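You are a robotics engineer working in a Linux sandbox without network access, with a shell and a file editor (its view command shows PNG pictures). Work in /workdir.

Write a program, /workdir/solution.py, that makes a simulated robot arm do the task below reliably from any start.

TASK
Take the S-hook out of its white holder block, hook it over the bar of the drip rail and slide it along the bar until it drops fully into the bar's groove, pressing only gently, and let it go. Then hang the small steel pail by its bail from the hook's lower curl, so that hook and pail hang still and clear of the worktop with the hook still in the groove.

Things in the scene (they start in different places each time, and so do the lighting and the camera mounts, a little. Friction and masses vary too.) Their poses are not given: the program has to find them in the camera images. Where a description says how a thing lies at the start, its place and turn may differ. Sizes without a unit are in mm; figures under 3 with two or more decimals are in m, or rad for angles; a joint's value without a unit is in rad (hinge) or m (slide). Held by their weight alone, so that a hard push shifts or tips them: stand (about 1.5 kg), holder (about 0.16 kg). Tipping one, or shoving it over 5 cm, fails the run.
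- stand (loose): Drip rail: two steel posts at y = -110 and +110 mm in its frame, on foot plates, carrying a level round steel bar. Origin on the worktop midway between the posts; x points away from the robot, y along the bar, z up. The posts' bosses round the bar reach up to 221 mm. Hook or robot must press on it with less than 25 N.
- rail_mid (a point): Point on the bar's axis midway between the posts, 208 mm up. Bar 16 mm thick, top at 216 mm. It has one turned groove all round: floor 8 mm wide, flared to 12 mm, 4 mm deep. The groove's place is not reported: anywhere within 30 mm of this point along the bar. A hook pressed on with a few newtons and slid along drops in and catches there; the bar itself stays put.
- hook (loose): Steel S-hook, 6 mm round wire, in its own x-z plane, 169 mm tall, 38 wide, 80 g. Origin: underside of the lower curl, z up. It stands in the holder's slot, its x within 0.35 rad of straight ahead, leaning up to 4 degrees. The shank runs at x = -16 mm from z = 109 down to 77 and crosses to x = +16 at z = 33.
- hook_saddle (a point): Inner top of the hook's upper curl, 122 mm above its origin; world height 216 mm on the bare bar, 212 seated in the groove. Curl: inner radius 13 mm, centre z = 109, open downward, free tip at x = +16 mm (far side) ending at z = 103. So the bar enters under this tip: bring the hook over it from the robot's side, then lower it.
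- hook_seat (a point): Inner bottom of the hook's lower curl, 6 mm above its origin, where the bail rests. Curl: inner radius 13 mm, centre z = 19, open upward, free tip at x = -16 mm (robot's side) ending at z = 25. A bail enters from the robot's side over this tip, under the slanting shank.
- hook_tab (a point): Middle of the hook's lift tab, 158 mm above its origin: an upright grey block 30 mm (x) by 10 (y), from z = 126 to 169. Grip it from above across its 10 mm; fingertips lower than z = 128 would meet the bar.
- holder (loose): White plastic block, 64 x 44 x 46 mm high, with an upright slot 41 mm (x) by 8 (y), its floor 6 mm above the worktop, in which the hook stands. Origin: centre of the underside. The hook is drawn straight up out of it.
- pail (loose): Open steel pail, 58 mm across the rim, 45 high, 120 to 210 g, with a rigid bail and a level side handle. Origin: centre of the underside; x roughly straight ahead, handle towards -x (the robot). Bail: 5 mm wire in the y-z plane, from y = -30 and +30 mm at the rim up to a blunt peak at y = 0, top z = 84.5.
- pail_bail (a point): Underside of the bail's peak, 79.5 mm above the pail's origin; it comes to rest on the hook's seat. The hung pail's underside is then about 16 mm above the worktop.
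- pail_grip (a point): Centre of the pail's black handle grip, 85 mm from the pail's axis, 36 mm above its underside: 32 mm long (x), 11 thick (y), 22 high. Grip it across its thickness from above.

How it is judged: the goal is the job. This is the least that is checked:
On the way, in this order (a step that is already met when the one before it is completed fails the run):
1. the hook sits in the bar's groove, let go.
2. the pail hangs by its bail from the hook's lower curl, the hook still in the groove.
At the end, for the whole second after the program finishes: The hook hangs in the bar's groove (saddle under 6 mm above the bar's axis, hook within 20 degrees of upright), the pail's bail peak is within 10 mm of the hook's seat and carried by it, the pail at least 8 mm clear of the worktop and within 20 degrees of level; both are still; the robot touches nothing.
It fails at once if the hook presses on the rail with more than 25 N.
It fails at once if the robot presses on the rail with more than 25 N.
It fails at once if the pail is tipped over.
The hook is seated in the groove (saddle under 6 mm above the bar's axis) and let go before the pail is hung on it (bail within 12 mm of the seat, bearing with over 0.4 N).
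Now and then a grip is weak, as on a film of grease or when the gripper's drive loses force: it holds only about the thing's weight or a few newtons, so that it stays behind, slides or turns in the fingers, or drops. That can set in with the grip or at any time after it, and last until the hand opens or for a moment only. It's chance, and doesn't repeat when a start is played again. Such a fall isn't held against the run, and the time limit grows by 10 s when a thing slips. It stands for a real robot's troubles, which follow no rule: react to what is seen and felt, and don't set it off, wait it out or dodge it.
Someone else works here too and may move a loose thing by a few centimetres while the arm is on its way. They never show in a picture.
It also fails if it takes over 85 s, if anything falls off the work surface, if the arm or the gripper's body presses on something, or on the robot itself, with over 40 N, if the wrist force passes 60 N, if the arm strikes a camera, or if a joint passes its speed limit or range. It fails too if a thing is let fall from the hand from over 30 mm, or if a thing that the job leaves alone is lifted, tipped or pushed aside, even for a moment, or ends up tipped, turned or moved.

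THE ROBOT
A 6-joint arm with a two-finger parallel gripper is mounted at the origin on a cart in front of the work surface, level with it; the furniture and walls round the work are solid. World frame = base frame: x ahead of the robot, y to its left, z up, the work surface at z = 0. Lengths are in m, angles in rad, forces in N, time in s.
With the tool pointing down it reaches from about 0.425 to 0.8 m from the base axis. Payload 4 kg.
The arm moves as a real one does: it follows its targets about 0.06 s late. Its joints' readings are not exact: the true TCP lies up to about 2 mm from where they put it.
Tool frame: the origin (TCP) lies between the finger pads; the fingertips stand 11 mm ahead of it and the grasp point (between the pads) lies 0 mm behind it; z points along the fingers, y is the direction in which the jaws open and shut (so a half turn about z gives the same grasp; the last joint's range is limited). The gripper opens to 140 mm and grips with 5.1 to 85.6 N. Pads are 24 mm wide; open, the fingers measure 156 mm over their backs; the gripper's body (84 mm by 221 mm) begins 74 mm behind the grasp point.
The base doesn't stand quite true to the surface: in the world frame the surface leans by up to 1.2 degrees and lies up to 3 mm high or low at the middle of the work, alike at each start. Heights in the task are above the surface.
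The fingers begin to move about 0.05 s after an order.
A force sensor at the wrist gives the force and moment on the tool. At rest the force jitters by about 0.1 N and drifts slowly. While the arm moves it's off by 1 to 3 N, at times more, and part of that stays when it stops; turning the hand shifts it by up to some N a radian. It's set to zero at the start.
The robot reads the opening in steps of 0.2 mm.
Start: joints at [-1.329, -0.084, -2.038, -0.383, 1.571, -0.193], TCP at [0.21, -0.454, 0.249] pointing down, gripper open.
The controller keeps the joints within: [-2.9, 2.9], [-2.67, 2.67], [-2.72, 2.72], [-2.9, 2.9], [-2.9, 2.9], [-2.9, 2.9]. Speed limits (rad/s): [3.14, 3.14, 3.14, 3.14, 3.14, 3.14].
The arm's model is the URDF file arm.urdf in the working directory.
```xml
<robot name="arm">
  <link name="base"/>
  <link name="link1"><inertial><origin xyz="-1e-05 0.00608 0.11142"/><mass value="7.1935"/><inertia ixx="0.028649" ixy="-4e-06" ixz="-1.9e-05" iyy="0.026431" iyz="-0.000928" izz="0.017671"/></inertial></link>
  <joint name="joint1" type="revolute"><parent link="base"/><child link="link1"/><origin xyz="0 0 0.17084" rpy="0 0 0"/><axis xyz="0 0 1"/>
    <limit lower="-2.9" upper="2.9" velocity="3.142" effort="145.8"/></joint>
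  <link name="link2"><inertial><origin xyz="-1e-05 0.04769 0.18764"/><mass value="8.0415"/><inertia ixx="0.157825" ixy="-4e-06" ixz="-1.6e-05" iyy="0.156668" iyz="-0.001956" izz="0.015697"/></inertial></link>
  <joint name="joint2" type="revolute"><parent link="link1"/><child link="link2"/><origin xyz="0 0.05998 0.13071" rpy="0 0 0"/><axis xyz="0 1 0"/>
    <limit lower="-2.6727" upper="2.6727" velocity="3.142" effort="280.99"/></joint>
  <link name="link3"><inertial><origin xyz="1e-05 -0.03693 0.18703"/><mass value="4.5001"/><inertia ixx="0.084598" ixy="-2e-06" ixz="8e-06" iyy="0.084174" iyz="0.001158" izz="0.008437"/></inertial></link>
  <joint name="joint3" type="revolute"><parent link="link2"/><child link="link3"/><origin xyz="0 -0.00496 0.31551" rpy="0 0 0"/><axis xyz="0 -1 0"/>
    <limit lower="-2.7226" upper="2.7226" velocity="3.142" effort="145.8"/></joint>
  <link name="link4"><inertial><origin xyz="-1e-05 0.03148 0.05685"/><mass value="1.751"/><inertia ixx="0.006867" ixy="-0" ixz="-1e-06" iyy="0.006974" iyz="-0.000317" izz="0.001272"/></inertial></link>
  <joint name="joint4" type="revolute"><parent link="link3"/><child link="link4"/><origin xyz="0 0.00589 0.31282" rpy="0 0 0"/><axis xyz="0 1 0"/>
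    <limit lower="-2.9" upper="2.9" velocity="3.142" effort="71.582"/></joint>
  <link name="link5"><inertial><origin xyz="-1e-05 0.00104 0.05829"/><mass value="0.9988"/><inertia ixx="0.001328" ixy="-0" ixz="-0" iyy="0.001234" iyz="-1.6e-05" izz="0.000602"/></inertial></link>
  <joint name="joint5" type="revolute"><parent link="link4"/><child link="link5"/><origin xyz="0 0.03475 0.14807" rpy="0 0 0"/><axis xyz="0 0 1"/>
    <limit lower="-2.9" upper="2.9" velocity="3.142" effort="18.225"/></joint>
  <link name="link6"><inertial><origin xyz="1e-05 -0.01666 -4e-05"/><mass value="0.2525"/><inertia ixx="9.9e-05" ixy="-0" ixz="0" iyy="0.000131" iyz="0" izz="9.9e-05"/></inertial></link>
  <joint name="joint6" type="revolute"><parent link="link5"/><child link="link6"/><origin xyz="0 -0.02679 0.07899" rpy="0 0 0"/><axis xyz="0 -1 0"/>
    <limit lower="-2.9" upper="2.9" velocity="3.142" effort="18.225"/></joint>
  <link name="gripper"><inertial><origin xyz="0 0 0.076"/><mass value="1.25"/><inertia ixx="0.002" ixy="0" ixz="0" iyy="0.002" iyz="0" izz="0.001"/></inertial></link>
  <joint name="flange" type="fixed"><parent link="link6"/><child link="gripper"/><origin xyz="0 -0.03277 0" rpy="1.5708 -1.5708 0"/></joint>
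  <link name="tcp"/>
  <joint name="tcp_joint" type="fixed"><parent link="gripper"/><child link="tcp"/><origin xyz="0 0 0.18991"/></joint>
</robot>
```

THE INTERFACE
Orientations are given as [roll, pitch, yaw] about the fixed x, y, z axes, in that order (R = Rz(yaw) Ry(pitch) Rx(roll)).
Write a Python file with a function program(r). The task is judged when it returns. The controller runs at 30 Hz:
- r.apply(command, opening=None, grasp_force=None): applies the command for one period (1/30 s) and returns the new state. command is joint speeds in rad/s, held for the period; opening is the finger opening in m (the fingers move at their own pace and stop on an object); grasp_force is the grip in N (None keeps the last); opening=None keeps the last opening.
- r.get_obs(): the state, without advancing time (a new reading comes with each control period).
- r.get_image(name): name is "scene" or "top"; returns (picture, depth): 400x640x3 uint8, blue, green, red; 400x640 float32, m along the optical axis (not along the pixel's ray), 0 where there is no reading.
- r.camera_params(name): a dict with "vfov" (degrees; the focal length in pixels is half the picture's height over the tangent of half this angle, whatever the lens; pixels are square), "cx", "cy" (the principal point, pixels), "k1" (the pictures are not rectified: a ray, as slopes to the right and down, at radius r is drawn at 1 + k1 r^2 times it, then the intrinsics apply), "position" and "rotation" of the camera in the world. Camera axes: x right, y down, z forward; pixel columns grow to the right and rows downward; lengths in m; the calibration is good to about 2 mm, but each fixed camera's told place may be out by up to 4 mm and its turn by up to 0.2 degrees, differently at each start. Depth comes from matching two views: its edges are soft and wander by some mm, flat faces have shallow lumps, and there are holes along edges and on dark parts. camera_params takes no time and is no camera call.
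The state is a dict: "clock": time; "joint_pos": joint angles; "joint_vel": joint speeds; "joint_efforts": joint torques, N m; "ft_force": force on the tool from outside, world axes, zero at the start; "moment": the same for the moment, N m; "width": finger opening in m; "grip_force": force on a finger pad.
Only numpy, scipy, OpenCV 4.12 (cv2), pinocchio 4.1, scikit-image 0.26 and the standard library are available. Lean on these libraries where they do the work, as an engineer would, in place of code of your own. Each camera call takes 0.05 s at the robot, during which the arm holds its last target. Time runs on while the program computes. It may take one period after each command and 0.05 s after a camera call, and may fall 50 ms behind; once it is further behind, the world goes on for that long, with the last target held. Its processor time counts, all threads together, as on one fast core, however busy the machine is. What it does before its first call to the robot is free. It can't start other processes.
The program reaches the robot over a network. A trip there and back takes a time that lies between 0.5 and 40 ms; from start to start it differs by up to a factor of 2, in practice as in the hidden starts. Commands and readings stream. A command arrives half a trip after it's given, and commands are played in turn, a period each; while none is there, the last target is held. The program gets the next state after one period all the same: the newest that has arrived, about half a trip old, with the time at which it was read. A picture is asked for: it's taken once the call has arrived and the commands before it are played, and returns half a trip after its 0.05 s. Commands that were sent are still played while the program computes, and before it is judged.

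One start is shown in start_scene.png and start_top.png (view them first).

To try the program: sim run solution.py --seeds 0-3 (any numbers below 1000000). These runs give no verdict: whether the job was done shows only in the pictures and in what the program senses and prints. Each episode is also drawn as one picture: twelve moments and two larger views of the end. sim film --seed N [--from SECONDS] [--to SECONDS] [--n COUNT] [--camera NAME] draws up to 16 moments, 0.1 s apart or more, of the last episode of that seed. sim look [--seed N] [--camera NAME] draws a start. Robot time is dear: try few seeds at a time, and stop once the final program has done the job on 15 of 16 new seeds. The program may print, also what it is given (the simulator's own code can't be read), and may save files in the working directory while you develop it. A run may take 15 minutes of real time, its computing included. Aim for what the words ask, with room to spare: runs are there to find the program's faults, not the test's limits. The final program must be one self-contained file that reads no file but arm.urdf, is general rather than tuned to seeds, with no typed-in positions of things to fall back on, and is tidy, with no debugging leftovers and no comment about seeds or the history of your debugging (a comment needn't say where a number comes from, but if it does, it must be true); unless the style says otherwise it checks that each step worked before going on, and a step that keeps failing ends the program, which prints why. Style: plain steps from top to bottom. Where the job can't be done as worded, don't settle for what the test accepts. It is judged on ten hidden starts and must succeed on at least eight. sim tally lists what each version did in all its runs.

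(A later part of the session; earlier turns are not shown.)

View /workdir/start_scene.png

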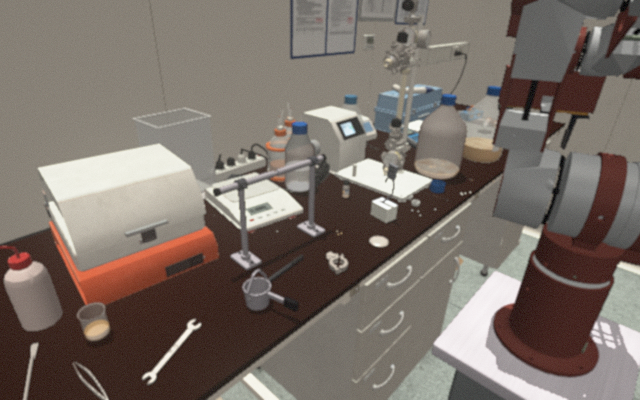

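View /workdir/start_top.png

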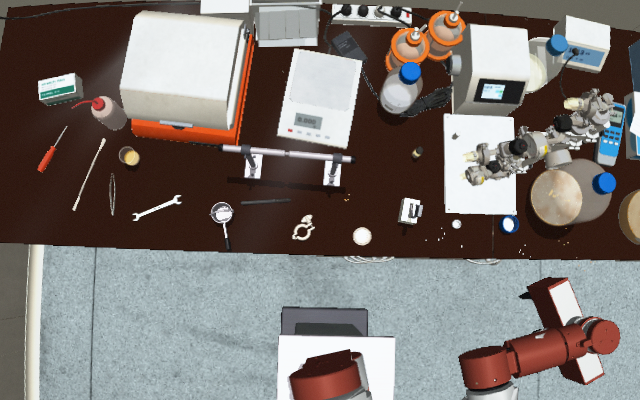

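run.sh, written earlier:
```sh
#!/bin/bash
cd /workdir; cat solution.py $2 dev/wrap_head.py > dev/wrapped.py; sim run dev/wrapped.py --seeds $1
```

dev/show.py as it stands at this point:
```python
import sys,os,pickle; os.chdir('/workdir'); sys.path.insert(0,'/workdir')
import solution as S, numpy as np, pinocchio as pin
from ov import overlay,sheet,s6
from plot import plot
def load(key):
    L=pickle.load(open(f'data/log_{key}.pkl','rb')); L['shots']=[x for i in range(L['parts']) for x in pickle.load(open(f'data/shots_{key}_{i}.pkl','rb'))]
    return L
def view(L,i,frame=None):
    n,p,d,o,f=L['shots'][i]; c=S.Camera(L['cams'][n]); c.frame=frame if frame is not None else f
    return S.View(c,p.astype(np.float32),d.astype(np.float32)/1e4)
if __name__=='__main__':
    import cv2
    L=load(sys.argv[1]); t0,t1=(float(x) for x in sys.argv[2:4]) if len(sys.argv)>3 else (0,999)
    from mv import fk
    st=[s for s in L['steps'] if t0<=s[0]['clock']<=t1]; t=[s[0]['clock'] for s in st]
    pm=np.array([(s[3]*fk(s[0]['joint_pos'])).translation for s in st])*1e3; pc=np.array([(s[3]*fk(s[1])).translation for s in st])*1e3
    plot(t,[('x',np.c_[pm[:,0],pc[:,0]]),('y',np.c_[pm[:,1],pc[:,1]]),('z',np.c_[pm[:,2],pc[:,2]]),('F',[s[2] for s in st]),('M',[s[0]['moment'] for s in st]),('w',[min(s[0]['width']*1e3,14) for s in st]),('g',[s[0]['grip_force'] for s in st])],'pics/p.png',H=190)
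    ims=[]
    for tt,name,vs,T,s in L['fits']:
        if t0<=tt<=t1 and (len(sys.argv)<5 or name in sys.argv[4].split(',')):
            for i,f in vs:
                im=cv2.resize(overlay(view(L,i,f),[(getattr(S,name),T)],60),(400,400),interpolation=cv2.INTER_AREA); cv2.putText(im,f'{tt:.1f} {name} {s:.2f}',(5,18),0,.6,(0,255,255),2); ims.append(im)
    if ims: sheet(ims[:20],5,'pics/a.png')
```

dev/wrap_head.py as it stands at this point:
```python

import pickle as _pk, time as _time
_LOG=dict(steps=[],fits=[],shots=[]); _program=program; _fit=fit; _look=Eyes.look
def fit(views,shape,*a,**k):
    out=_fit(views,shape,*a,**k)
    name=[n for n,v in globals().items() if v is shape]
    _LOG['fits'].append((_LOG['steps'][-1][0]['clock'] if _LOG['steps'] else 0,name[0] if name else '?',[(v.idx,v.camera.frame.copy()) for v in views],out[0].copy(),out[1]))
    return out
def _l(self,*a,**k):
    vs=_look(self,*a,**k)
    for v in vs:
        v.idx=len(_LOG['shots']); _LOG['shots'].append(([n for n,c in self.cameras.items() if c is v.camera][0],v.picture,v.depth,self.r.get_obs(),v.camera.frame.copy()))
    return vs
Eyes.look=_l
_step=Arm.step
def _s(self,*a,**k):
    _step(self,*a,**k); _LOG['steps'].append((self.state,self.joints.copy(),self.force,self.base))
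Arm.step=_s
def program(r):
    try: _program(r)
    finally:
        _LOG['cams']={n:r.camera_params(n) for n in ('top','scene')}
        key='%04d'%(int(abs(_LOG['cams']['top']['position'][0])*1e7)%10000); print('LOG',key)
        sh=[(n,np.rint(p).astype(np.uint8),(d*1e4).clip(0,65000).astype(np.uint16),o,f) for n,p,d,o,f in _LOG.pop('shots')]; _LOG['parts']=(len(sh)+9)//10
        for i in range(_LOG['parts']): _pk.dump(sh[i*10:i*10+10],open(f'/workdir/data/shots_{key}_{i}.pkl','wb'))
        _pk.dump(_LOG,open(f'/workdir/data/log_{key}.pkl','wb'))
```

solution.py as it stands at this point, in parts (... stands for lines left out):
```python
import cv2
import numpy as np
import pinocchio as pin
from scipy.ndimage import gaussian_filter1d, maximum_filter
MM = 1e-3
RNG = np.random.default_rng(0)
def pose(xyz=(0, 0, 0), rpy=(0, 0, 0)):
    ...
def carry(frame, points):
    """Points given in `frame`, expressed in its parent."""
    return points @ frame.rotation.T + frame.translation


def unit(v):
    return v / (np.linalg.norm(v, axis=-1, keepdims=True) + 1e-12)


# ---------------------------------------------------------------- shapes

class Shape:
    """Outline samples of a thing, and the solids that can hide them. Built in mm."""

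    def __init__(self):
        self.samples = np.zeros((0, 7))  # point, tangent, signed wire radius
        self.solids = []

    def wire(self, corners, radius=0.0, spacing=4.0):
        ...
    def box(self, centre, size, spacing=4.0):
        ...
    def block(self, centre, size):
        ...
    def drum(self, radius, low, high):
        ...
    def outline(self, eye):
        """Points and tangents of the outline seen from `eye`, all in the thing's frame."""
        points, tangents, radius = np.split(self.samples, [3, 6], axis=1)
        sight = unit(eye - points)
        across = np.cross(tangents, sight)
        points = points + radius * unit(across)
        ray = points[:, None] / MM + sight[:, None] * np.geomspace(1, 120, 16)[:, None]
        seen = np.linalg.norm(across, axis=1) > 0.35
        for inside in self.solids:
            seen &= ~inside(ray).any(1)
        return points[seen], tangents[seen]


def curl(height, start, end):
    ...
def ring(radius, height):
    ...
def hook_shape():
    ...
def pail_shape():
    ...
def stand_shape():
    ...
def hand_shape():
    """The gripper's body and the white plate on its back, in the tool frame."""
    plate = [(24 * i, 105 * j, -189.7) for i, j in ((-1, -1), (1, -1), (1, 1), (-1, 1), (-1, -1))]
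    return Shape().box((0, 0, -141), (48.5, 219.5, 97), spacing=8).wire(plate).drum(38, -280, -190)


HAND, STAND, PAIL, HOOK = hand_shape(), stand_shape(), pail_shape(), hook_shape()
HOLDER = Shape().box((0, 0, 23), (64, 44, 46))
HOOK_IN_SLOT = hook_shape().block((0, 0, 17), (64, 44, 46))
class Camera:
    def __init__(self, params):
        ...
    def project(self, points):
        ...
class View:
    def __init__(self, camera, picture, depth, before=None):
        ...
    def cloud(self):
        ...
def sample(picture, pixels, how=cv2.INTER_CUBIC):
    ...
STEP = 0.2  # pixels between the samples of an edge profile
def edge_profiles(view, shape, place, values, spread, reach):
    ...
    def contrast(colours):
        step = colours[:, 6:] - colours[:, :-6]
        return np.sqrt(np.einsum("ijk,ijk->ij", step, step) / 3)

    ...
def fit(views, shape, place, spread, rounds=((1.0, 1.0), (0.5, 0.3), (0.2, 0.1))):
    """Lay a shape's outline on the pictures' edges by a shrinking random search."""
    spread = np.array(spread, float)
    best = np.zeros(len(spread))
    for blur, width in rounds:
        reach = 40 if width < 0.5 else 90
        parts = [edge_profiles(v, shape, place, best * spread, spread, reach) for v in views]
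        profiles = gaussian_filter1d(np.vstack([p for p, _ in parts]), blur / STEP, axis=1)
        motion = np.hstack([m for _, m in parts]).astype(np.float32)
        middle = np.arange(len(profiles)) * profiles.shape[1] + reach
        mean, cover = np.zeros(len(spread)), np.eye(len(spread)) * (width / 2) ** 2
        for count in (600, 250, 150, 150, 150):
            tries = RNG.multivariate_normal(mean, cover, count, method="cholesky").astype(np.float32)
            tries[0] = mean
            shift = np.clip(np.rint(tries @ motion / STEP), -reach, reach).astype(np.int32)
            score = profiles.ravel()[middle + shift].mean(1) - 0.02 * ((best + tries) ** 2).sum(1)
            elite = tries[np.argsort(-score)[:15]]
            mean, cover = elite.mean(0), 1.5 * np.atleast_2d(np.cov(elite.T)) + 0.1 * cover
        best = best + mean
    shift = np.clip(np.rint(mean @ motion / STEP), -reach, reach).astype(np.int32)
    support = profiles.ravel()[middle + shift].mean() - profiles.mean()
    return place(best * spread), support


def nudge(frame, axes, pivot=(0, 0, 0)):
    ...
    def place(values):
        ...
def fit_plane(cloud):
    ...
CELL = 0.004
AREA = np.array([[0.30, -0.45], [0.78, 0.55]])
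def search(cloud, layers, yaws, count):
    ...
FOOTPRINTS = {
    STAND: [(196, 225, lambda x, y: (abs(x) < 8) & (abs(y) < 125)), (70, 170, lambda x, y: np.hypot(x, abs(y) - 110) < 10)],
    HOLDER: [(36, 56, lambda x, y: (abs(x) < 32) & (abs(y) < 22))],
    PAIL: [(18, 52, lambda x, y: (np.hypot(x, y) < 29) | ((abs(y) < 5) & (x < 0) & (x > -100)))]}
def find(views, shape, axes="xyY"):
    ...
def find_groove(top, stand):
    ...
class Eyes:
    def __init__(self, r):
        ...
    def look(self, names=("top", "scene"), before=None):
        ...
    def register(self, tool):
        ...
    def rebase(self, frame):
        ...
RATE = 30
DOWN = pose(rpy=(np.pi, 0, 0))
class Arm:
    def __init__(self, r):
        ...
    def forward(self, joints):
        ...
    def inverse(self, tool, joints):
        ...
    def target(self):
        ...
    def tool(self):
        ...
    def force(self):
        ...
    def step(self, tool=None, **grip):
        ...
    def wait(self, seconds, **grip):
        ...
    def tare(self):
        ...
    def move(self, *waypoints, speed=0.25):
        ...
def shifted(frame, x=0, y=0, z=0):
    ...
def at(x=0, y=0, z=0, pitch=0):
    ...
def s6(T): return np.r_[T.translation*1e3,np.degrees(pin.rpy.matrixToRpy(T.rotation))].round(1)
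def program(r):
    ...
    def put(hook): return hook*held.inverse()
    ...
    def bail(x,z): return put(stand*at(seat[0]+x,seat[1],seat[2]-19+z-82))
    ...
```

```bash
cd /workdir; cp solution.py dev/v1_solution.py; cat > solution.py <<'E'
"""Hang an S-hook in the groove of a drip rail, then hang a pail from the hook.

Things are found roughly in the depth pictures and then exactly by laying their outlines on the
colour pictures' edges. After the survey every pose is in the bench frame (z = 0 on the worktop).
Poses are in metres; shapes and the offsets given to at(), shifted() and offset() are in mm.
"""
from collections import deque
from dataclasses import dataclass

import cv2
import numpy as np
import pinocchio as pin
from scipy.ndimage import gaussian_filter1d, maximum_filter

MM = 1e-3
RATE = 30
RNG = np.random.default_rng(0)


class Setback(Exception):
    """A step did not work; the message says why."""


# ---------------------------------------------------------------- geometry

def pose(xyz=(0, 0, 0), rpy=(0, 0, 0)):
    return pin.SE3(pin.rpy.rpyToMatrix(np.array(rpy, float)), np.array(xyz, float))


def at(x=0, y=0, z=0, roll=0, pitch=0, yaw=0):
    return pose((x * MM, y * MM, z * MM), (roll, pitch, yaw))


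def shifted(frame, x=0, y=0, z=0):
    return at(x, y, z) * frame


def offset(parent, frame):
    """The origin of `frame` in `parent`, in mm."""
    return parent.actInv(frame).translation / MM


def angles(parent, frame):
    """Roll, pitch and yaw of `frame` in `parent`."""
    return pin.rpy.matrixToRpy(parent.actInv(frame).rotation)


def has_moved(old, new):
    return np.linalg.norm(offset(old, new)) > 4 or abs(angles(old, new)[2]) > 0.08


def carry(frame, points):
    """Points given in `frame`, expressed in its parent."""
    return points @ frame.rotation.T + frame.translation


def unit(v):
    return v / (np.linalg.norm(v, axis=-1, keepdims=True) + 1e-12)


# ---------------------------------------------------------------- shapes

class Shape:
    """Outline samples of a thing, and the solids that can hide them."""

    def __init__(self):
        self.samples = np.zeros((0, 7))  # point, tangent, signed wire radius
        self.solids = []

    def wire(self, corners, radius=0.0, spacing=4.0):
        corners = np.array(corners, float)
        for a, b in zip(corners[:-1], corners[1:]):
            n = max(1, round(np.linalg.norm(b - a) / spacing))
            points = a + np.outer((np.arange(n) + 0.5) / n, b - a)
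            for side in {radius, -radius}:
                rest = np.tile([*unit(b - a), side * MM], (n, 1))
                self.samples = np.vstack([self.samples, np.hstack([points * MM, rest])])
        return self

    def box(self, centre, size, spacing=4.0):
        for axis in range(3):
            for signs in ((-1, -1), (-1, 1), (1, -1), (1, 1)):
                ends = [centre + np.array(size) / 2 * np.insert(signs, axis, end) for end in (-1, 1)]
                self.wire(ends, spacing=spacing)
        return self.block(centre, size)

    def block(self, centre, size):
        self.solids.append(lambda p: (np.abs(p - centre) < np.array(size) / 2 - 0.1).all(-1))
        return self

    def drum(self, radius, low, high):
        self.solids.append(
            lambda p: (np.hypot(p[..., 0], p[..., 1]) < radius) & (p[..., 2] > low) & (p[..., 2] < high))
        return self

    def outline(self, eye):
        """Points and tangents of the outline seen from `eye`, all in the thing's frame."""
        points, tangents, radius = np.split(self.samples, [3, 6], axis=1)
        sight = unit(eye - points)
        across = np.cross(tangents, sight)
        points = points + radius * unit(across)
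        rays = points[:, None] / MM + sight[:, None] * np.geomspace(1, 120, 16)[:, None]
        seen = np.linalg.norm(across, axis=1) > 0.35
        for inside in self.solids:
            seen &= ~inside(rays).any(1)
        return points[seen], tangents[seen]


def curl(height, sweep):
    return [(16 * np.cos(a), 0, height + 16 * np.sin(a)) for a in np.linspace(0, sweep, 9)]


def ring(radius, height):
    return [(radius * np.cos(a), radius * np.sin(a), height) for a in np.linspace(0, 2 * np.pi, 37)]


def hook_shape(tab=True):
    path = [(16, 0, 103), *curl(109, np.pi), (-16, 0, 77), (16, 0, 33), *curl(19, -np.pi), (-16, 0, 25)]
    shape = Shape().wire(path, 3, spacing=3)
    return shape.box((0, 0, 147.5), (30, 10, 43), spacing=3) if tab else shape


def pail_shape():
    shape = Shape().wire(ring(28.2, 44), 1.4).wire(ring(24, 0)).drum(23.8, 0, 42)
    shape.wire([(0, 0, 4), (0, 0, 22)], 25.2, spacing=3).wire([(0, 0, 22), (0, 0, 40)], 27, spacing=3)
    shape.wire([(0, -30, 45), (0, -16.5, 71.5), (0, 0, 82), (0, 16.5, 71.5), (0, 30, 45)], 2.5, spacing=3)
    return shape.box((-49, 0, 36), (40, 6, 10), spacing=3).box((-85, 0, 36), (32, 11, 22))


def stand_shape():
    shape = Shape().wire([(0, -95, 208), (0, 95, 208)], 8, spacing=6)
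    for y in (-110, 110):
        shape.wire([(0, y, 20), (0, y, 190)], 7, spacing=8).wire([(0, y - 9, 208), (0, y + 9, 208)], 12.5)
        shape.box((0, y, 3), (69.5, 45.5, 6), spacing=6)
    return shape


def hand_shape():
    """The gripper's body and the white plate on its back, in the tool frame."""
    plate = [(24 * i, 105 * j, -189.7) for i, j in ((-1, -1), (1, -1), (1, 1), (-1, 1), (-1, -1))]
    return Shape().box((0, 0, -141), (48.5, 219.5, 97), spacing=8).wire(plate).drum(38, -280, -190)


HAND, STAND, PAIL = hand_shape(), stand_shape(), pail_shape()
HOLDER = Shape().box((0, 0, 23), (64, 44, 46))
HOOK, HOOK_WIRE = hook_shape(), hook_shape(tab=False)
HOOK_IN_SLOT = hook_shape().block((0, 0, 17), (64, 44, 46))

# For each thing standing on the worktop: bands of height, and what it covers in each.
FOOTPRINTS = {
    STAND: [(196, 225, lambda x, y: (abs(x) < 8) & (abs(y) < 125)),
            (70, 170, lambda x, y: np.hypot(x, abs(y) - 110) < 10)],
    HOLDER: [(36, 56, lambda x, y: (abs(x) < 32) & (abs(y) < 22))],
    PAIL: [(18, 52, lambda x, y: (np.hypot(x, y) < 29) | ((abs(y) < 5) & (x < 0) & (x > -100)))],
}
NAMES = {STAND: "stand", HOLDER: "holder", PAIL: "pail"}
LEAST_SUPPORT = {HAND: 0.3, STAND: 0.35, HOLDER: 0.45, PAIL: 0.27, HOOK: 0.3, HOOK_WIRE: 0.2}


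# ---------------------------------------------------------------- cameras

class Camera:
    def __init__(self, params):
        self.focal = 200 / np.tan(np.radians(params["vfov"]) / 2)
        self.centre = np.array([params["cx"], params["cy"]])
        self.k1 = params["k1"]
        self.frame = pose(params["position"], params["rotation"])
        drawn = (np.dstack(np.meshgrid(np.arange(640), np.arange(400))) - self.centre) / self.focal
        radius = np.linspace(0, 1.1, 200)
        bend = 1 + self.k1 * radius**2
        bend = np.interp(np.hypot(drawn[..., 0], drawn[..., 1]), radius * bend, bend)
        self.rays = np.dstack([drawn / bend[..., None], np.ones((400, 640))]).astype(np.float32)

    def project(self, points):
        """Pixels and depths of points."""
        local = carry(self.frame.inverse(), points)
        slopes = local[..., :2] / local[..., 2:]
        bend = 1 + self.k1 * (slopes**2).sum(-1, keepdims=True)
        return self.centre + self.focal * slopes * bend, local[..., 2]


@dataclass
class View:
    camera: Camera
    picture: np.ndarray
    depth: np.ndarray
    first_picture: np.ndarray

    def cloud(self):
        valid = self.depth > 0
        return carry(self.camera.frame, self.camera.rays[valid] * self.depth[valid, None])


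class Eyes:
    def __init__(self, r):
        self.r = r
        self.cameras = {name: Camera(r.camera_params(name)) for name in ("top", "scene")}
        self.first_pictures = {}

    def look(self):
        """The top view and the scene view; the noisier scene picture is a mean of two."""
        views = []
        for name, camera in self.cameras.items():
            shots = [self.r.get_image(name) for _ in range(2 if name == "scene" else 1)]
            picture = sum(colour.astype(np.float32) for colour, _ in shots) / len(shots)
            views.append(View(camera, picture, shots[0][1], self.first_pictures.setdefault(name, picture)))
        return views

    def register(self, tool):
        """Shift each camera across its line of sight until it sees the hand where the arm puts it."""
        for view in self.look():
            frame = view.camera.frame
            sight = unit((tool * at(z=-170)).translation - frame.translation)
            right = unit(np.cross(frame.rotation[:, 1], sight))
            across = np.array([right, np.cross(sight, right)])
            seen, support = fit([view], HAND, lambda shift: pose(shift @ across) * tool, (0.012, 0.012))
            if support < LEAST_SUPPORT[HAND]:
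                raise Setback("a camera does not see the hand")
            view.camera.frame = pose(tool.translation - seen.translation) * frame

    def rebase(self, frame):
        for camera in self.cameras.values():
            camera.frame = frame.inverse() * camera.frame


# ---------------------------------------------------------------- fitting outlines to pictures

STEP = 0.2  # pixels between the samples of an edge profile


def sample(picture, pixels, how=cv2.INTER_CUBIC):
    return cv2.remap(picture, pixels.astype(np.float32), None, how, borderMode=cv2.BORDER_REPLICATE)


def contrast(colours):
    step = colours[:, 6:] - colours[:, :-6]
    return np.sqrt(np.einsum("ijk,ijk->ij", step, step) / 3)


def edge_profiles(view, shape, place, values, spread, reach, new_edges):
    """Edge strength across each visible outline sample, and how far each value moves the sample."""
    frame, camera = place(values), view.camera
    points, tangents = shape.outline(frame.actInv(camera.frame.translation))
    pixels, depth = camera.project(carry(frame, points))
    along = unit(camera.project(carry(frame, points + tangents * MM))[0] - pixels)
    normals = along[:, ::-1] * (1, -1)
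    moved = [camera.project(carry(place(values + d), points))[0] for d in np.diag(spread * 0.01)]
    motion = ((np.array(moved) - pixels) * normals).sum(-1) / 0.01

    lines = pixels[:, None] + normals[:, None] * (np.arange(-reach - 3, reach + 4) * STEP)[:, None]
    colours = sample(view.picture, lines)
    strength = contrast(colours)
    if new_edges:
        strength = np.minimum(strength, contrast(colours - sample(view.first_picture, lines)))
    measured = sample(view.depth, pixels[None], cv2.INTER_NEAREST)[0]
    seen = (measured == 0) | (measured > depth - 0.045)
    return np.log1p(strength[seen] / 12), motion[:, seen]


def fit(views, shape, place, spread, new_edges=False):
    """Lay a shape's outline on the pictures' edges by a shrinking random search.

    `place` turns values (about 0 +- spread) into a pose. With `new_edges`, edges that were in the
    first pictures are ignored. Returns the pose and its support: how much stronger the edges on
    the outline are than those beside it.
    """
    spread = np.array(spread, float)
    best = np.zeros(len(spread))
    for blur, width, reach in ((1.0, 1.0, 90), (0.5, 0.3, 40), (0.2, 0.1, 40)):
        parts = [edge_profiles(v, shape, place, best * spread, spread, reach, new_edges) for v in views]
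        profiles = np.vstack([p for p, _ in parts])
        if len(profiles) < 20:
            return place(best * spread), 0.0
        profiles = gaussian_filter1d(profiles, blur / STEP, axis=1)
        motion = np.hstack([m for _, m in parts]).astype(np.float32) / STEP
        middle = np.arange(len(profiles)) * profiles.shape[1] + reach

        def strength(tries):
            shift = np.clip(np.rint(tries @ motion), -reach, reach).astype(np.int32)
            return profiles.ravel()[middle + shift].mean(-1)

        mean, cover = np.zeros(len(spread)), np.eye(len(spread)) * (width / 2) ** 2
        for count in (800, 250, 150, 150, 150):
            tries = RNG.multivariate_normal(mean, cover, count, method="cholesky").astype(np.float32)
            score = strength(tries) - 0.02 * ((best + tries) ** 2).sum(1)
            elite = tries[np.argsort(-score)[:15]]
            mean, cover = elite.mean(0), 1.5 * np.cov(elite.T) + 0.1 * cover
        best = best + mean
    return place(best * spread), strength(mean) - profiles.mean()


def refine(views, shape, guesses, pivot=None, new_edges=False, **spreads):
    """The best fit from any of the guesses, free to move by about `spreads` (as for at()) at `pivot`."""
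    pivot = at() if pivot is None else pivot

    def fit_from(guess):
        def place(values):
            return guess * pivot * at(**dict(zip(spreads, values))) * pivot.inverse()
        return fit(views, shape, place, list(spreads.values()), new_edges)

    return max(map(fit_from, guesses), key=lambda found: found[1])


# ---------------------------------------------------------------- finding things

CELL = 0.004
WORK_AREA = np.array([[0.30, -0.45], [0.78, 0.55]])


def cloud_of(views):
    cloud = np.vstack([view.cloud() for view in views])
    return cloud[((cloud[:, :2] > WORK_AREA[0]) & (cloud[:, :2] < WORK_AREA[1])).all(1)]


def worktop_plane(view):
    """Slopes along x and y, and height at x = y = 0."""
    points = cloud_of([view])[::4]
    terms = np.c_[points[:, :2], np.ones(len(points))]
    plane = np.zeros(3)
    for band in (0.02, 0.008, 0.005, 0.004, 0.004):
        near = np.abs(points[:, 2] - terms @ plane) < band
        plane = np.linalg.lstsq(terms[near], points[near, 2], rcond=None)[0]
    return plane


def search(cloud, shape, area, yaws, count):
    """The likeliest places of a standing thing, from its footprints in the cloud."""
    size = np.rint((area[1] - area[0]) / CELL).astype(int)
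    grid = np.dstack(np.mgrid[-36:37, -36:37]) * CELL / MM
    scores = np.zeros((len(yaws), *size), np.float32)
    for low, high, footprint in FOOTPRINTS[shape]:
        band = cloud[(cloud[:, 2] > low * MM) & (cloud[:, 2] < high * MM)]
        filled = np.minimum(np.histogram2d(band[:, 0], band[:, 1], size, area.T)[0], 2).astype(np.float32)
        for score, yaw in zip(scores, yaws):
            inner = footprint(*np.moveaxis(grid @ at(yaw=yaw).rotation[:2, :2], -1, 0)).astype(np.uint8)
            margin = cv2.dilate(inner, np.ones((9, 9))) - cv2.dilate(inner, np.ones((3, 3)))
            kernel = inner / inner.sum() - margin / margin.sum()
            score += cv2.filter2D(filled, -1, kernel, borderType=cv2.BORDER_CONSTANT)
    best = scores.max(0)
    peaks = sorted(np.argwhere(best == maximum_filter(best, 15)), key=lambda p: -best[tuple(p)])
    return [at(*(area[0] + (p + 0.5) * CELL) / MM, yaw=yaws[scores[:, p[0], p[1]].argmax()])
            for p in peaks[:count]]


def find(views, shape, last=None, **spreads):
    """Pose of a thing standing on the worktop. It stays at `last` unless it is seen to have moved."""
    spreads = dict(x=12, y=12, yaw=0.08 if shape is STAND else 0.25, **spreads)
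    if last is None:
        guesses = search(cloud_of(views), shape, WORK_AREA, np.arange(-0.9, 0.91, 0.1), 4)
    else:
        area = last.translation[:2] + np.array([[-0.16], [0.16]])
        yaws = angles(at(), last)[2] + np.arange(-0.4, 0.41, 0.1)
        guesses = [last, *search(cloud_of(views), shape, area, yaws, 2)]
    found, support = refine(views, shape, guesses, **spreads)
    if support < LEAST_SUPPORT[shape]:
        raise Setback(f"the {NAMES[shape]} is not to be seen standing on the worktop")
    return found if last is None or has_moved(last, found) else last


def find_groove(top, stand):
    """The groove's place along the bar in mm: where the bar looks unlike itself on either side."""
    along = np.arange(-55, 56)
    strip = np.array([[(x, y, 208) for x in range(-8, 9, 2)] for y in along]) * MM
    colours = gaussian_filter1d(sample(top.picture, top.camera.project(carry(stand, strip))[0]), 2, axis=0)
    sides = [np.abs(colours - np.roll(colours, step, axis=0)) for step in (-12, 12)]
    oddness = gaussian_filter1d(np.minimum(*sides).mean((1, 2)), 2) * (np.abs(along) <= 33)
    return float(along[oddness.argmax()])


def points_in(views, frame, centre, size):
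    """The depth points within a box in `frame`, in mm in that frame."""
    points = carry(frame.inverse(), cloud_of(views)) / MM
    return points[(np.abs(points - centre) < np.array(size) / 2).all(1)]


def find_hook_in_holder(views, holder):
    if len(points_in(views, holder, (0, 0, 155), (80, 40, 44))) < 15:
        return None
    guesses = [holder * at(z=25, pitch=lean) * at(z=-19) for lean in (-0.08, 0.08)]
    return refine(views, HOOK_IN_SLOT, guesses, at(z=19), x=2, roll=0.05, pitch=0.08, yaw=0.05)[0]


def find_hook_on_bar(views, stand):
    tab = points_in(views, stand, (0, 0, 245), (70, 190, 34))
    if len(tab) < 15:
        return None
    guesses = [stand * at(0, np.median(tab[:, 1]), 213, pitch=swing) * at(z=-122) for swing in (-0.1, 0, 0.1)]
    hook, support = refine(views, HOOK, guesses, at(z=122), new_edges=True,
                           x=3, y=8, z=5, roll=0.08, pitch=0.12, yaw=0.25)
    return hook if support > LEAST_SUPPORT[HOOK] else None


def find_hung_pail(views, hook):
    seat = hook * at(z=6)
    guess = pose(seat.translation, (0, 0, angles(at(), hook)[2])) * at(z=-79.5)
    pail, support = refine(views, PAIL, [guess], at(z=79.5), new_edges=True,
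                           x=8, y=6, z=5, roll=0.15, pitch=0.25, yaw=0.3)
    on_seat = np.linalg.norm(offset(seat, pail * at(z=79.5))) < 8 and pail.translation[2] > 10 * MM
    return pail if on_seat and support > LEAST_SUPPORT[PAIL] else None


# ---------------------------------------------------------------- the arm

DOWN = at(roll=np.pi)
PARK = at(435, 50, 210) * DOWN  # both cameras see the hand here, and past it to the rail
OPEN = 0.044


class Arm:
    def __init__(self, r):
        self.r = r
        self.model = pin.buildModelFromUrdf("arm.urdf")
        self.data = self.model.createData()
        self.tcp = self.model.getFrameId("tcp")
        self.base = at()
        self.state = r.get_obs()
        self.joints = np.array(self.state["joint_pos"])
        self.sensor_offset = np.zeros((2, 3))  # force and moment offsets that turn with the hand
        self.zero = np.zeros((2, 3))
        self.readings = deque(maxlen=6)

    def forward(self, joints):
        pin.framesForwardKinematics(self.model, self.data, joints)
        return self.base * self.data.oMf[self.tcp]

    def inverse(self, tool, joints):
        for _ in range(40):
            error = pin.log6(self.forward(joints).actInv(tool)).vector
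            if np.linalg.norm(error) < 1e-6:
                limit = self.model.upperPositionLimit - 0.03
                return joints if (np.abs(joints) < limit).all() else None
            jacobian = pin.computeFrameJacobian(self.model, self.data, joints, self.tcp)
            joints = joints + np.clip(np.linalg.solve(jacobian, error), -0.3, 0.3)
        return None

    @property
    def target(self):
        return self.forward(self.joints)

    @property
    def tool(self):
        return self.forward(np.array(self.state["joint_pos"]))

    def load(self, periods=2):
        """Force and moment on the tool since the last tare, as a mean over the last periods."""
        return np.mean(list(self.readings)[-periods:], axis=0) - self.zero

    def step(self, tool=None, **grip):
        joints = self.joints if tool is None else self.inverse(tool, self.joints)
        if joints is None:
            raise Setback("the pose is out of the arm's reach")
        speeds = (joints - self.joints) * RATE
        speeds /= max(1, np.abs(speeds).max() / 2.4)
        self.joints = self.joints + speeds / RATE
        self.state = self.r.apply(speeds, **grip)
        wrench = np.array([self.state["ft_force"], self.state["moment"]]) @ self.base.rotation.T
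        self.readings.append(wrench - self.sensor_offset @ self.tool.rotation.T)

    def wait(self, seconds, **grip):
        for _ in range(round(seconds * RATE)):
            self.step(**grip)

    def tare(self):
        self.wait(0.35)
        self.zero = np.mean(self.readings, axis=0)

    def move(self, *waypoints, speed=0.35, accel=1.0, until=None):
        """Run through the waypoints in one smooth stroke. False if `until()` cut it short."""
        frames = [self.target, *waypoints]
        shifts = [b.translation - a.translation for a, b in zip(frames, frames[1:])]
        turns = [pin.log3(a.rotation.T @ b.rotation) for a, b in zip(frames, frames[1:])]
        legs = [max(np.linalg.norm(d), 0.2 * np.linalg.norm(w), 1e-6) for d, w in zip(shifts, turns)]
        count = int(RATE * max(1.875 * sum(legs) / speed, np.sqrt(5.8 * sum(legs) / accel))) + 1
        for t in np.arange(1, count + 1) / count:
            done = sum(legs) * t**3 * (10 - 15 * t + 6 * t * t)
            where = np.interp(done, np.cumsum([0, *legs]), np.arange(len(frames)))
            i = min(int(where), len(legs) - 1)
            self.step(pin.SE3(frames[i].rotation @ pin.exp3((where - i) * turns[i]),
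                              frames[i].translation + (where - i) * shifts[i]))
            if until and until():
                return False
        return True

    def reach(self, tool, **pace):
        """Move through what should be free space; back off if something is in the way."""
        start, before = self.target, self.load(6)[0]
        if not self.move(tool, until=lambda: np.linalg.norm(self.load()[0] - before) > 10, **pace):
            self.move(start, **pace)
            raise Setback("the hand met something on its way")

    def touch_down(self, depth, force):
        """Creep down by up to `depth` mm. True if `force` was felt."""
        self.tare()
        start = self.target
        for down in np.arange(0, depth, 3.5 / RATE):
            self.step(shifted(start, z=-down))
            if self.load()[0][2] > force:
                return True
        return False

    def is_holding(self, thickness):
        return abs(self.state["width"] / MM - thickness) < 3

    def close_on(self, thickness, name):
        self.wait(0.5, opening=0.0, grasp_force=70)
        if not self.is_holding(thickness):
            raise Setback(f"the fingers did not close on the {name}")

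    def withdraw(self):
        """Open, draw the fingers clear and park."""
        self.wait(0.4, opening=OPEN)
        self.move(shifted(self.target, z=45))
        tool = self.target
        self.move(shifted(tool, x=min(0, (PARK.translation[0] - tool.translation[0]) / MM) / 2,
                          z=max(0, (PARK.translation[2] - tool.translation[2]) / MM)))
        self.move(PARK)
        self.wait(0.2)


# ---------------------------------------------------------------- step 0: survey

@dataclass
class Rail:
    stand: pin.SE3
    groove: float  # mm along the bar

    def at(self, x, y, z):
        return self.stand * at(x, y, z)


def survey(arm, eyes):
    """Calibrate the cameras and the force sensor on the hand, set up the bench frame, find the rail."""
    first = eyes.look()
    start = arm.tool
    arm.wait(1 / RATE, opening=OPEN)
    arm.move(at(380, -220, 250, yaw=-0.4) * DOWN, PARK, speed=0.5)
    arm.wait(0.5)
    arm.joints = np.array(arm.state["joint_pos"])  # the first reading is off by the resting arm's sag
    arm.sensor_offset = np.linalg.lstsq(arm.tool.rotation - start.rotation, arm.load(6).T, rcond=0.1)[0].T
    arm.tare()
    eyes.register(arm.tool)

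    slope_x, slope_y, height = np.mean([worktop_plane(view) for view in first], axis=0)
    plane = at(z=height / MM, roll=slope_y, pitch=-slope_x)
    eyes.rebase(plane)
    stand = find(first, STAND, z=6)  # seen from two sides, it gives the worktop's height better than depth does
    level = pose((0, 0, stand.translation[2]))
    eyes.rebase(level)
    arm.base = (plane * level).inverse()
    stand = level.inverse() * stand
    return Rail(stand, find_groove(first[0], stand))


def approach(arm, eyes, shape, place, grip_for, height):
    """Bring the open hand down round a thing, following it if it is moved meanwhile.

    `grip_for(views, place)` gives the tool pose. Returns the thing's place.
    """
    views, place = place
    grip = grip_for(views, place)
    for _ in range(4):
        arm.reach(shifted(grip, z=height))
        arm.wait(0.1)
        views = eyes.look()
        seen = find(views, shape, place)
        if seen is place:
            arm.reach(grip, speed=0.08)
            arm.wait(0.1)
            views = eyes.look()
            seen = find(views, shape, place)
            if seen is place:
                return place
        print(f"The {NAMES[shape]} has been moved; following it.")
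        arm.move(shifted(grip, z=height + 30))
        arm.wait(0.1)
        views = eyes.look()
        place = find(views, shape, seen)
        grip = grip_for(views, place)
    raise Setback(f"the {NAMES[shape]} keeps moving")


# ---------------------------------------------------------------- step 1: the hook

HOOK_ON_BAR = 94  # height of the hook's origin on the bare bar
HOOK_PASSING = 123  # and while the bar passes under the upper curl's tip


def tab_grip(upright, tab_x):
    """Tool pose for the tab. The hand leans back as far as reach allows, clear of things overhead."""
    lean = np.clip((np.hypot(*upright.translation[:2]) - 0.43) / 0.25, 0, 0.35)
    return upright * at(tab_x, 0, 153, pitch=-lean) * DOWN


def take_hook_from_holder(arm, eyes, rail, views, holder):
    """Draw the hook out of its holder. Returns its pose in the hand."""
    hook = None

    def grip_for(views, holder):
        nonlocal hook
        hook = find_hook_in_holder(views, holder)
        if hook is None:
            raise Setback("the hook is not to be seen in its holder")
        return tab_grip(holder * at(z=6), offset(holder, hook * at(z=153))[0])

    grip = grip_for(views, holder)
    gap = offset(rail.stand, grip)[0]
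    if gap > -70:
        arm.reach(shifted(grip, x=-70 - gap, z=45))
    holder = approach(arm, eyes, HOLDER, (views, holder), grip_for, 45)
    arm.close_on(10, "hook's tab")
    hook = holder * at(offset(holder, hook * at(z=19))[0], 0, 25, pitch=angles(holder, hook)[1]) * at(z=-19)
    held = arm.tool.actInv(hook)
    arm.move(shifted(arm.target, z=52), speed=0.1, until=lambda: not arm.is_holding(10))
    if not arm.is_holding(10):
        raise Setback("the hook slipped out of the fingers while being lifted")
    return held


def hook_over_bar(arm, eyes, rail, held):
    """Bring the upper curl just above the bare bar beside the groove. Returns the hook's pose in the hand."""
    def go(*places, until=lambda: False, **pace):
        arrived = arm.move(*(rail.at(*p) * held.inverse() for p in places),
                           until=lambda: until() or not arm.is_holding(10), **pace)
        if not arm.is_holding(10):
            raise Setback("the hook slipped out of the fingers")
        return arrived

    landing = rail.groove - np.copysign(14, rail.groove)
    x, y, z = offset(rail.stand, arm.target * held)
    if x > -60:
        go((-60, y, z + 3), accel=0.6)
    go((-55, landing, HOOK_PASSING), accel=0.6)
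    for _ in range(4):
        arm.tare()
        views = eyes.look()
        expected = arm.tool * held
        guesses = [expected, expected * at(z=-12)]
        hook, support = refine(views[1:], HOOK_WIRE, guesses, at(z=153), new_edges=True, x=8, z=12, pitch=0.25)
        if support > LEAST_SUPPORT[HOOK_WIRE]:
            held = arm.tool.actInv(hook)
        stand = find(views, STAND, rail.stand)
        slid = np.linalg.norm(offset(expected, hook * at(z=122)) - (0, 0, 122)) > 5
        if stand is not rail.stand or slid:
            print("The stand has been moved." if stand is not rail.stand else "The hook has slid in the fingers.")
            rail.stand = stand
        elif go((-30, landing, HOOK_PASSING), (0, landing, HOOK_PASSING), (0, landing, HOOK_ON_BAR + 4),
                speed=0.07, accel=0.3, until=lambda: np.linalg.norm(arm.load(3)[0]) > 2.5):
            return held
        else:
            print("The hook touched the bar too early; backing off.")
            go((offset(rail.stand, arm.target * held)[0] - 2, landing, HOOK_PASSING), speed=0.07)
        go((-55, landing, HOOK_PASSING), speed=0.1)
    raise Setback("the hook could not be brought over the bar")


def take_hook_on_bar(arm, rail, hook):
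    """Grip the hanging hook again and raise it just off the bar. Returns its pose in the hand."""
    y = offset(rail.stand, hook * at(z=122))[1]
    upright = rail.at(0, y, offset(rail.stand, hook)[2])
    grip = tab_grip(upright, offset(upright, hook * at(z=153))[0])
    arm.reach(shifted(grip, x=-60, z=50))
    arm.reach(shifted(grip, z=45))
    arm.reach(grip, speed=0.08)
    arm.close_on(10, "hook's tab")
    x, _, z = offset(rail.stand, hook * at(z=122))
    held = arm.tool.actInv(rail.stand * at(x, y, z, pitch=angles(rail.stand, hook)[1]) * at(z=-122))
    arm.move(rail.at(0, y, HOOK_ON_BAR + 4) * held.inverse(), speed=0.05)
    return held


def slide_into_groove(arm, rail, held):
    """Press the hook lightly on the bar and slide it until it has dropped by the groove's depth."""
    if not arm.touch_down(10, force=1.0):
        raise Setback("the bar was not felt under the hook")
    arm.wait(0.3)
    place = offset(rail.stand, arm.target * held)
    bar_height = place[2]
    heading = np.copysign(1, rail.groove - place[1])
    for _ in range(22 * RATE):
        _, drag, press = rail.stand.rotation.T @ arm.load()[0]
        drop = bar_height - place[2]
        if drop > 7 or not arm.is_holding(10):
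            raise Setback("the hook slipped in the fingers while pressed on the bar")
        if -drag * heading > press + 2:  # caught by the groove's far wall
            place[1] -= 2 * heading
            break
        if drop > 3 and press > 1.8:
            place[1] += 1.5 * heading
            break
        if place[1] * heading > 38:
            heading = -heading
        if press > 0.8:
            place[1] += heading * (6 if drop < 0.7 else 3) / RATE
        place[2] += np.clip(0.9 * (press - 2.6), -3, 3) / RATE
        arm.step(rail.at(*place) * held.inverse())
    else:
        raise Setback("the hook did not drop into a groove")
    arm.move(rail.at(*place) * held.inverse(), speed=0.008)
    arm.wait(0.2)


def is_seated(rail, hook):
    _, y, z = offset(rail.stand, hook * at(z=122))
    return z < 213 or (z < 215 and abs(y - rail.groove) < 3.5)


def hang_hook(arm, eyes, rail, views):
    """One try at getting the hook, from wherever it is, into the groove."""
    hook = find_hook_on_bar(views, rail.stand)
    if hook is not None:
        held = take_hook_on_bar(arm, rail, hook)
    else:
        held = take_hook_from_holder(arm, eyes, rail, views, find(views, HOLDER))
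        held = hook_over_bar(arm, eyes, rail, held)
    slide_into_groove(arm, rail, held)


# ---------------------------------------------------------------- step 2: the pail

PAIL_CARRIED = 32  # height of the pail's underside on its way
PAIL_HUNG = 16.5
# Way of the bail's wire (x, z) from the lower curl's centre: the rim passes under the curl while
# the bail rises over its tip, midway between the two.
THREADING = ((-55, 9), (-30, 10.5), (-19.7, 14.8), (-12, 17.5), (-3, 15), (0, 2))


def take_pail(arm, eyes, rail, views):
    """Grip the pail's handle and lift it. Returns its pose in the hand."""
    def grip_for(_, pail):
        return pail * at(-85, 0, 37) * DOWN

    pail = find(views, PAIL)
    arm.reach(shifted(grip_for(views, pail), z=120))
    pail = approach(arm, eyes, PAIL, (views, pail), grip_for, 40)
    arm.close_on(11, "pail's handle")
    held = arm.tool.actInv(pail)
    x, y, _ = offset(rail.stand, pail)
    if x > -55 and abs(y) < 100:  # standing under the hook: draw it out first
        arm.move(shifted(arm.target, z=2), shifted(arm.target, x=-55 - x, z=3), speed=0.08)
    arm.move(shifted(arm.target, z=PAIL_CARRIED), speed=0.08)
    return held


def pail_in_hand(arm, views, held):
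    """The pail's pose in the hand as now seen; a Setback if it has turned or slid."""
    expected = arm.tool * held
    grip = at(-85, 0, 36)
    guesses = [expected * grip * at(pitch=sag) * grip.inverse() for sag in (0, 0.15, 0.3)]
    pail, support = refine(views, PAIL, guesses, grip, x=4, y=4, z=4, pitch=0.1, yaw=0.04)
    if support < 0.2 or abs(angles(expected, pail)[1]) > 0.07 or not arm.is_holding(11):
        raise Setback("the pail slipped in the fingers")
    return arm.tool.actInv(pail)


def thread_pail(arm, eyes, rail, hook, held):
    """Carry the pail to the hook, pass its bail over the lower curl's tip and rest it on the seat."""
    def slipping():
        return abs(arm.load(6)[1] @ arm.target.rotation[:, 1]) > 0.06 or not arm.is_holding(11)

    def go(*places, speed):
        if not arm.move(*(rail.at(*p) * held.inverse() for p in places), speed=speed, accel=0.17, until=slipping):
            raise Setback("the pail was felt to slip or catch")

    def way():
        x, y, z = offset(at(), hook * at(z=19))
        return [(x + dx, y, z + dz - 82) for dx, dz in THREADING]

    hook = rail.stand.actInv(hook)
    arm.tare()
    pail_in_hand(arm, eyes.look(), held)
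    x, y, z = offset(rail.stand, arm.target * held)
    if x > -52:
        go((-56, y, z), speed=0.2)
    for _ in range(3):
        go((-56, *way()[0][1:]), speed=0.2)
        arm.tare()
        views = eyes.look()
        held = pail_in_hand(arm, views, held)
        stand = find(views, STAND, rail.stand)
        if stand is rail.stand:
            break
        print("The stand has been moved.")
        rail.stand = stand
    go(*way()[1:], speed=0.04)
    go((0, way()[0][1], PAIL_HUNG + 5), speed=0.04)
    if not arm.touch_down(10, force=0.9):
        raise Setback("the hook was not felt under the bail")
    arm.wait(0.3)


def set_pail_down(arm, rail, held):
    """Lower a badly held pail with a loose grip, so that it levels out on the worktop or on the hook."""
    arm.wait(0.1)
    x, y, z = offset(rail.stand, arm.target * held)
    rest = PAIL_HUNG if x > -35 and abs(y - rail.groove) < 20 else 1
    arm.tare()
    arm.wait(0.1, grasp_force=6)
    arm.move(shifted(arm.target, z=min(0, rest - z)), speed=0.04, until=lambda: arm.load()[0][2] > 7)


def hang_pail(arm, eyes, rail, views, hook):
    """One try at getting the pail from the worktop onto the hook."""
    held = take_pail(arm, eyes, rail, views)
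    try:
        thread_pail(arm, eyes, rail, hook, held)
    except Setback:
        set_pail_down(arm, rail, held)
        raise


def wait_until_still(arm, eyes, hook):
    handle = deque(maxlen=4)
    for _ in range(20):
        arm.wait(0.2)
        pail = find_hung_pail(eyes.look(), hook)
        if pail is None:
            raise Setback("the pail is no longer seen on the hook")
        handle.append([offset(at(), pail), offset(at(), pail * at(-60, 0, 36))])
        if len(handle) == handle.maxlen and np.ptp(handle, axis=0).max() < 1.5:
            return
    raise Setback("the pail does not stop swinging")


# ---------------------------------------------------------------- the job

TRIES = 4


def attempt(arm, step, *arguments):
    """Run one try at a step, and leave the hand open and parked however it went."""
    try:
        step(arm, *arguments)
    except Setback as why:
        print(f"Setback at {arm.state['clock']:.1f} s: {why}.")
    arm.withdraw()


def do_job(arm, eyes):
    rail = survey(arm, eyes)

    for tries in range(TRIES + 1):
        views = eyes.look()
        rail.stand = find(views, STAND, rail.stand)
        hook = find_hook_on_bar(views, rail.stand)
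        if hook is not None and is_seated(rail, hook):
            break
        if tries == TRIES:
            raise Setback(f"the hook is not in the groove after {TRIES} tries")
        attempt(arm, hang_hook, eyes, rail, views)
    print(f"The hook hangs in the groove at {arm.state['clock']:.1f} s.")

    for tries in range(TRIES):
        attempt(arm, hang_pail, eyes, rail, views, hook)
        views = eyes.look()
        rail.stand = find(views, STAND, rail.stand)
        hook = find_hook_on_bar(views, rail.stand)
        if hook is None or not is_seated(rail, hook):
            raise Setback("the hook has left the groove")
        if find_hung_pail(views, hook) is not None:
            break
    else:
        raise Setback(f"the pail is not on the hook after {TRIES} tries")

    wait_until_still(arm, eyes, hook)
    print(f"Done at {arm.state['clock']:.1f} s: the hook is in the groove and the pail hangs still from it.")


def program(r):
    cv2.setNumThreads(1)
    try:
        do_job(Arm(r), Eyes(r))
    except Setback as why:
        print(f"Giving up: {why}.")
E
sed -i 's/self.force,self.base/self.load(1)[0],self.base,self.load(1)[1]/' dev/wrap_head.py
sed -i "s/\[s\[0\]\['moment'\] for s in st\]/[s[4] for s in st]/; s/d.astype(np.float32)\/1e4)/d.astype(np.float32)\/1e4,L['shots'][0 if n=='top' else 1][1].astype(np.float32))/" dev/show.py
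cat >> dev/wrap_head.py <<'E'
_refine=refine
def refine(views,shape,*a,**k):
    n=len(_LOG['fits']); out=_refine(views,shape,*a,**k)
    fs=sorted(_LOG['fits'][n:],key=lambda f:-f[4]); _LOG['fits'][n:]=[fs[0]+([round(float(f[4]),2) for f in fs[1:]],)]
    return out
E
sed -i 's/for tt,name,vs,T,s in/for tt,name,vs,T,s,*_ in/' dev/show.py
cat > dev/fits.py <<'E'
from show import *
for key in sys.argv[1:]:
    L=pickle.load(open(f'data/log_{key}.pkl','rb')); print('--',key)
    for t,name,vs,T,s,*o in L['fits']: print(f'{t:5.1f} {name:12s}',s6(T),round(float(s),2),*o)
E
dev/run.sh 2,3,4,6
```

```text
seed 2: ran (47.69 s, 2.25 s of it while the program computed)
  peaks (forces smoothed over 0.04 s; joint_speed as a share of its limit): {'wrist_N': 4.93, 'joint_speed': 0.37}
  printed:
    The hook hangs in the groove at 24.6 s.
    Done at 46.0 s: the hook is in the groove and the pail hangs still from it.
    LOG 0987
seed 3: ran (44.73 s, 2.44 s of it while the program computed)
  peaks (forces smoothed over 0.04 s; joint_speed as a share of its limit): {'wrist_N': 4.63, 'joint_speed': 0.37}; upsets: ['stand was moved 25 mm at 1.9 s']
  printed:
    The hook hangs in the groove at 23.5 s.
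    Setback at 38.5 s: the pail was felt to slip or catch.
    Done at 43.0 s: the hook is in the groove and the pail hangs still from it.
    LOG 6154
seed 4: ran (88.62 s, 6.13 s of it while the program computed)
  peaks (forces smoothed over 0.04 s; joint_speed as a share of its limit): {'wrist_N': 4.75, 'joint_speed': 0.38}
  printed:
    The hook hangs in the groove at 23.1 s.
    Setback at 36.1 s: the pail slipped in the fingers.
    The pail has been moved; following it.
    The pail has been moved; following it.
    The pail has been moved; following it.
    The pail has been moved; following it.
    Setback at 52.5 s: the pail keeps moving.
    The pail has been moved; following it.
    Setback at 68.1 s: the pail slipped in the fingers.
    The pail has been moved; following it.
    Setback at 83.8 s: the pail was felt to slip or catch.
    Giving up: the pail is not on the hook after 4 tries.
    LOG 5729
seed 6: ran (45.05 s, 2.4 s of it while the program computed)
  peaks (forces smoothed over 0.04 s; joint_speed as a share of its limit): {'wrist_N': 4.41, 'joint_speed': 0.37}
  printed:
    The hook hangs in the groove at 23.3 s.
    Done at 43.4 s: the hook is in the groove and the pail hangs still from it.
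    LOG 8167
seed 2 drawn, picture: /workdir/pics/film_14_2.png
seed 3 drawn, picture: /workdir/pics/film_14_3.png
seed 4 drawn, picture: /workdir/pics/film_14_4.png
seed 6 drawn, picture: /workdir/pics/film_14_6.png
4 run
```

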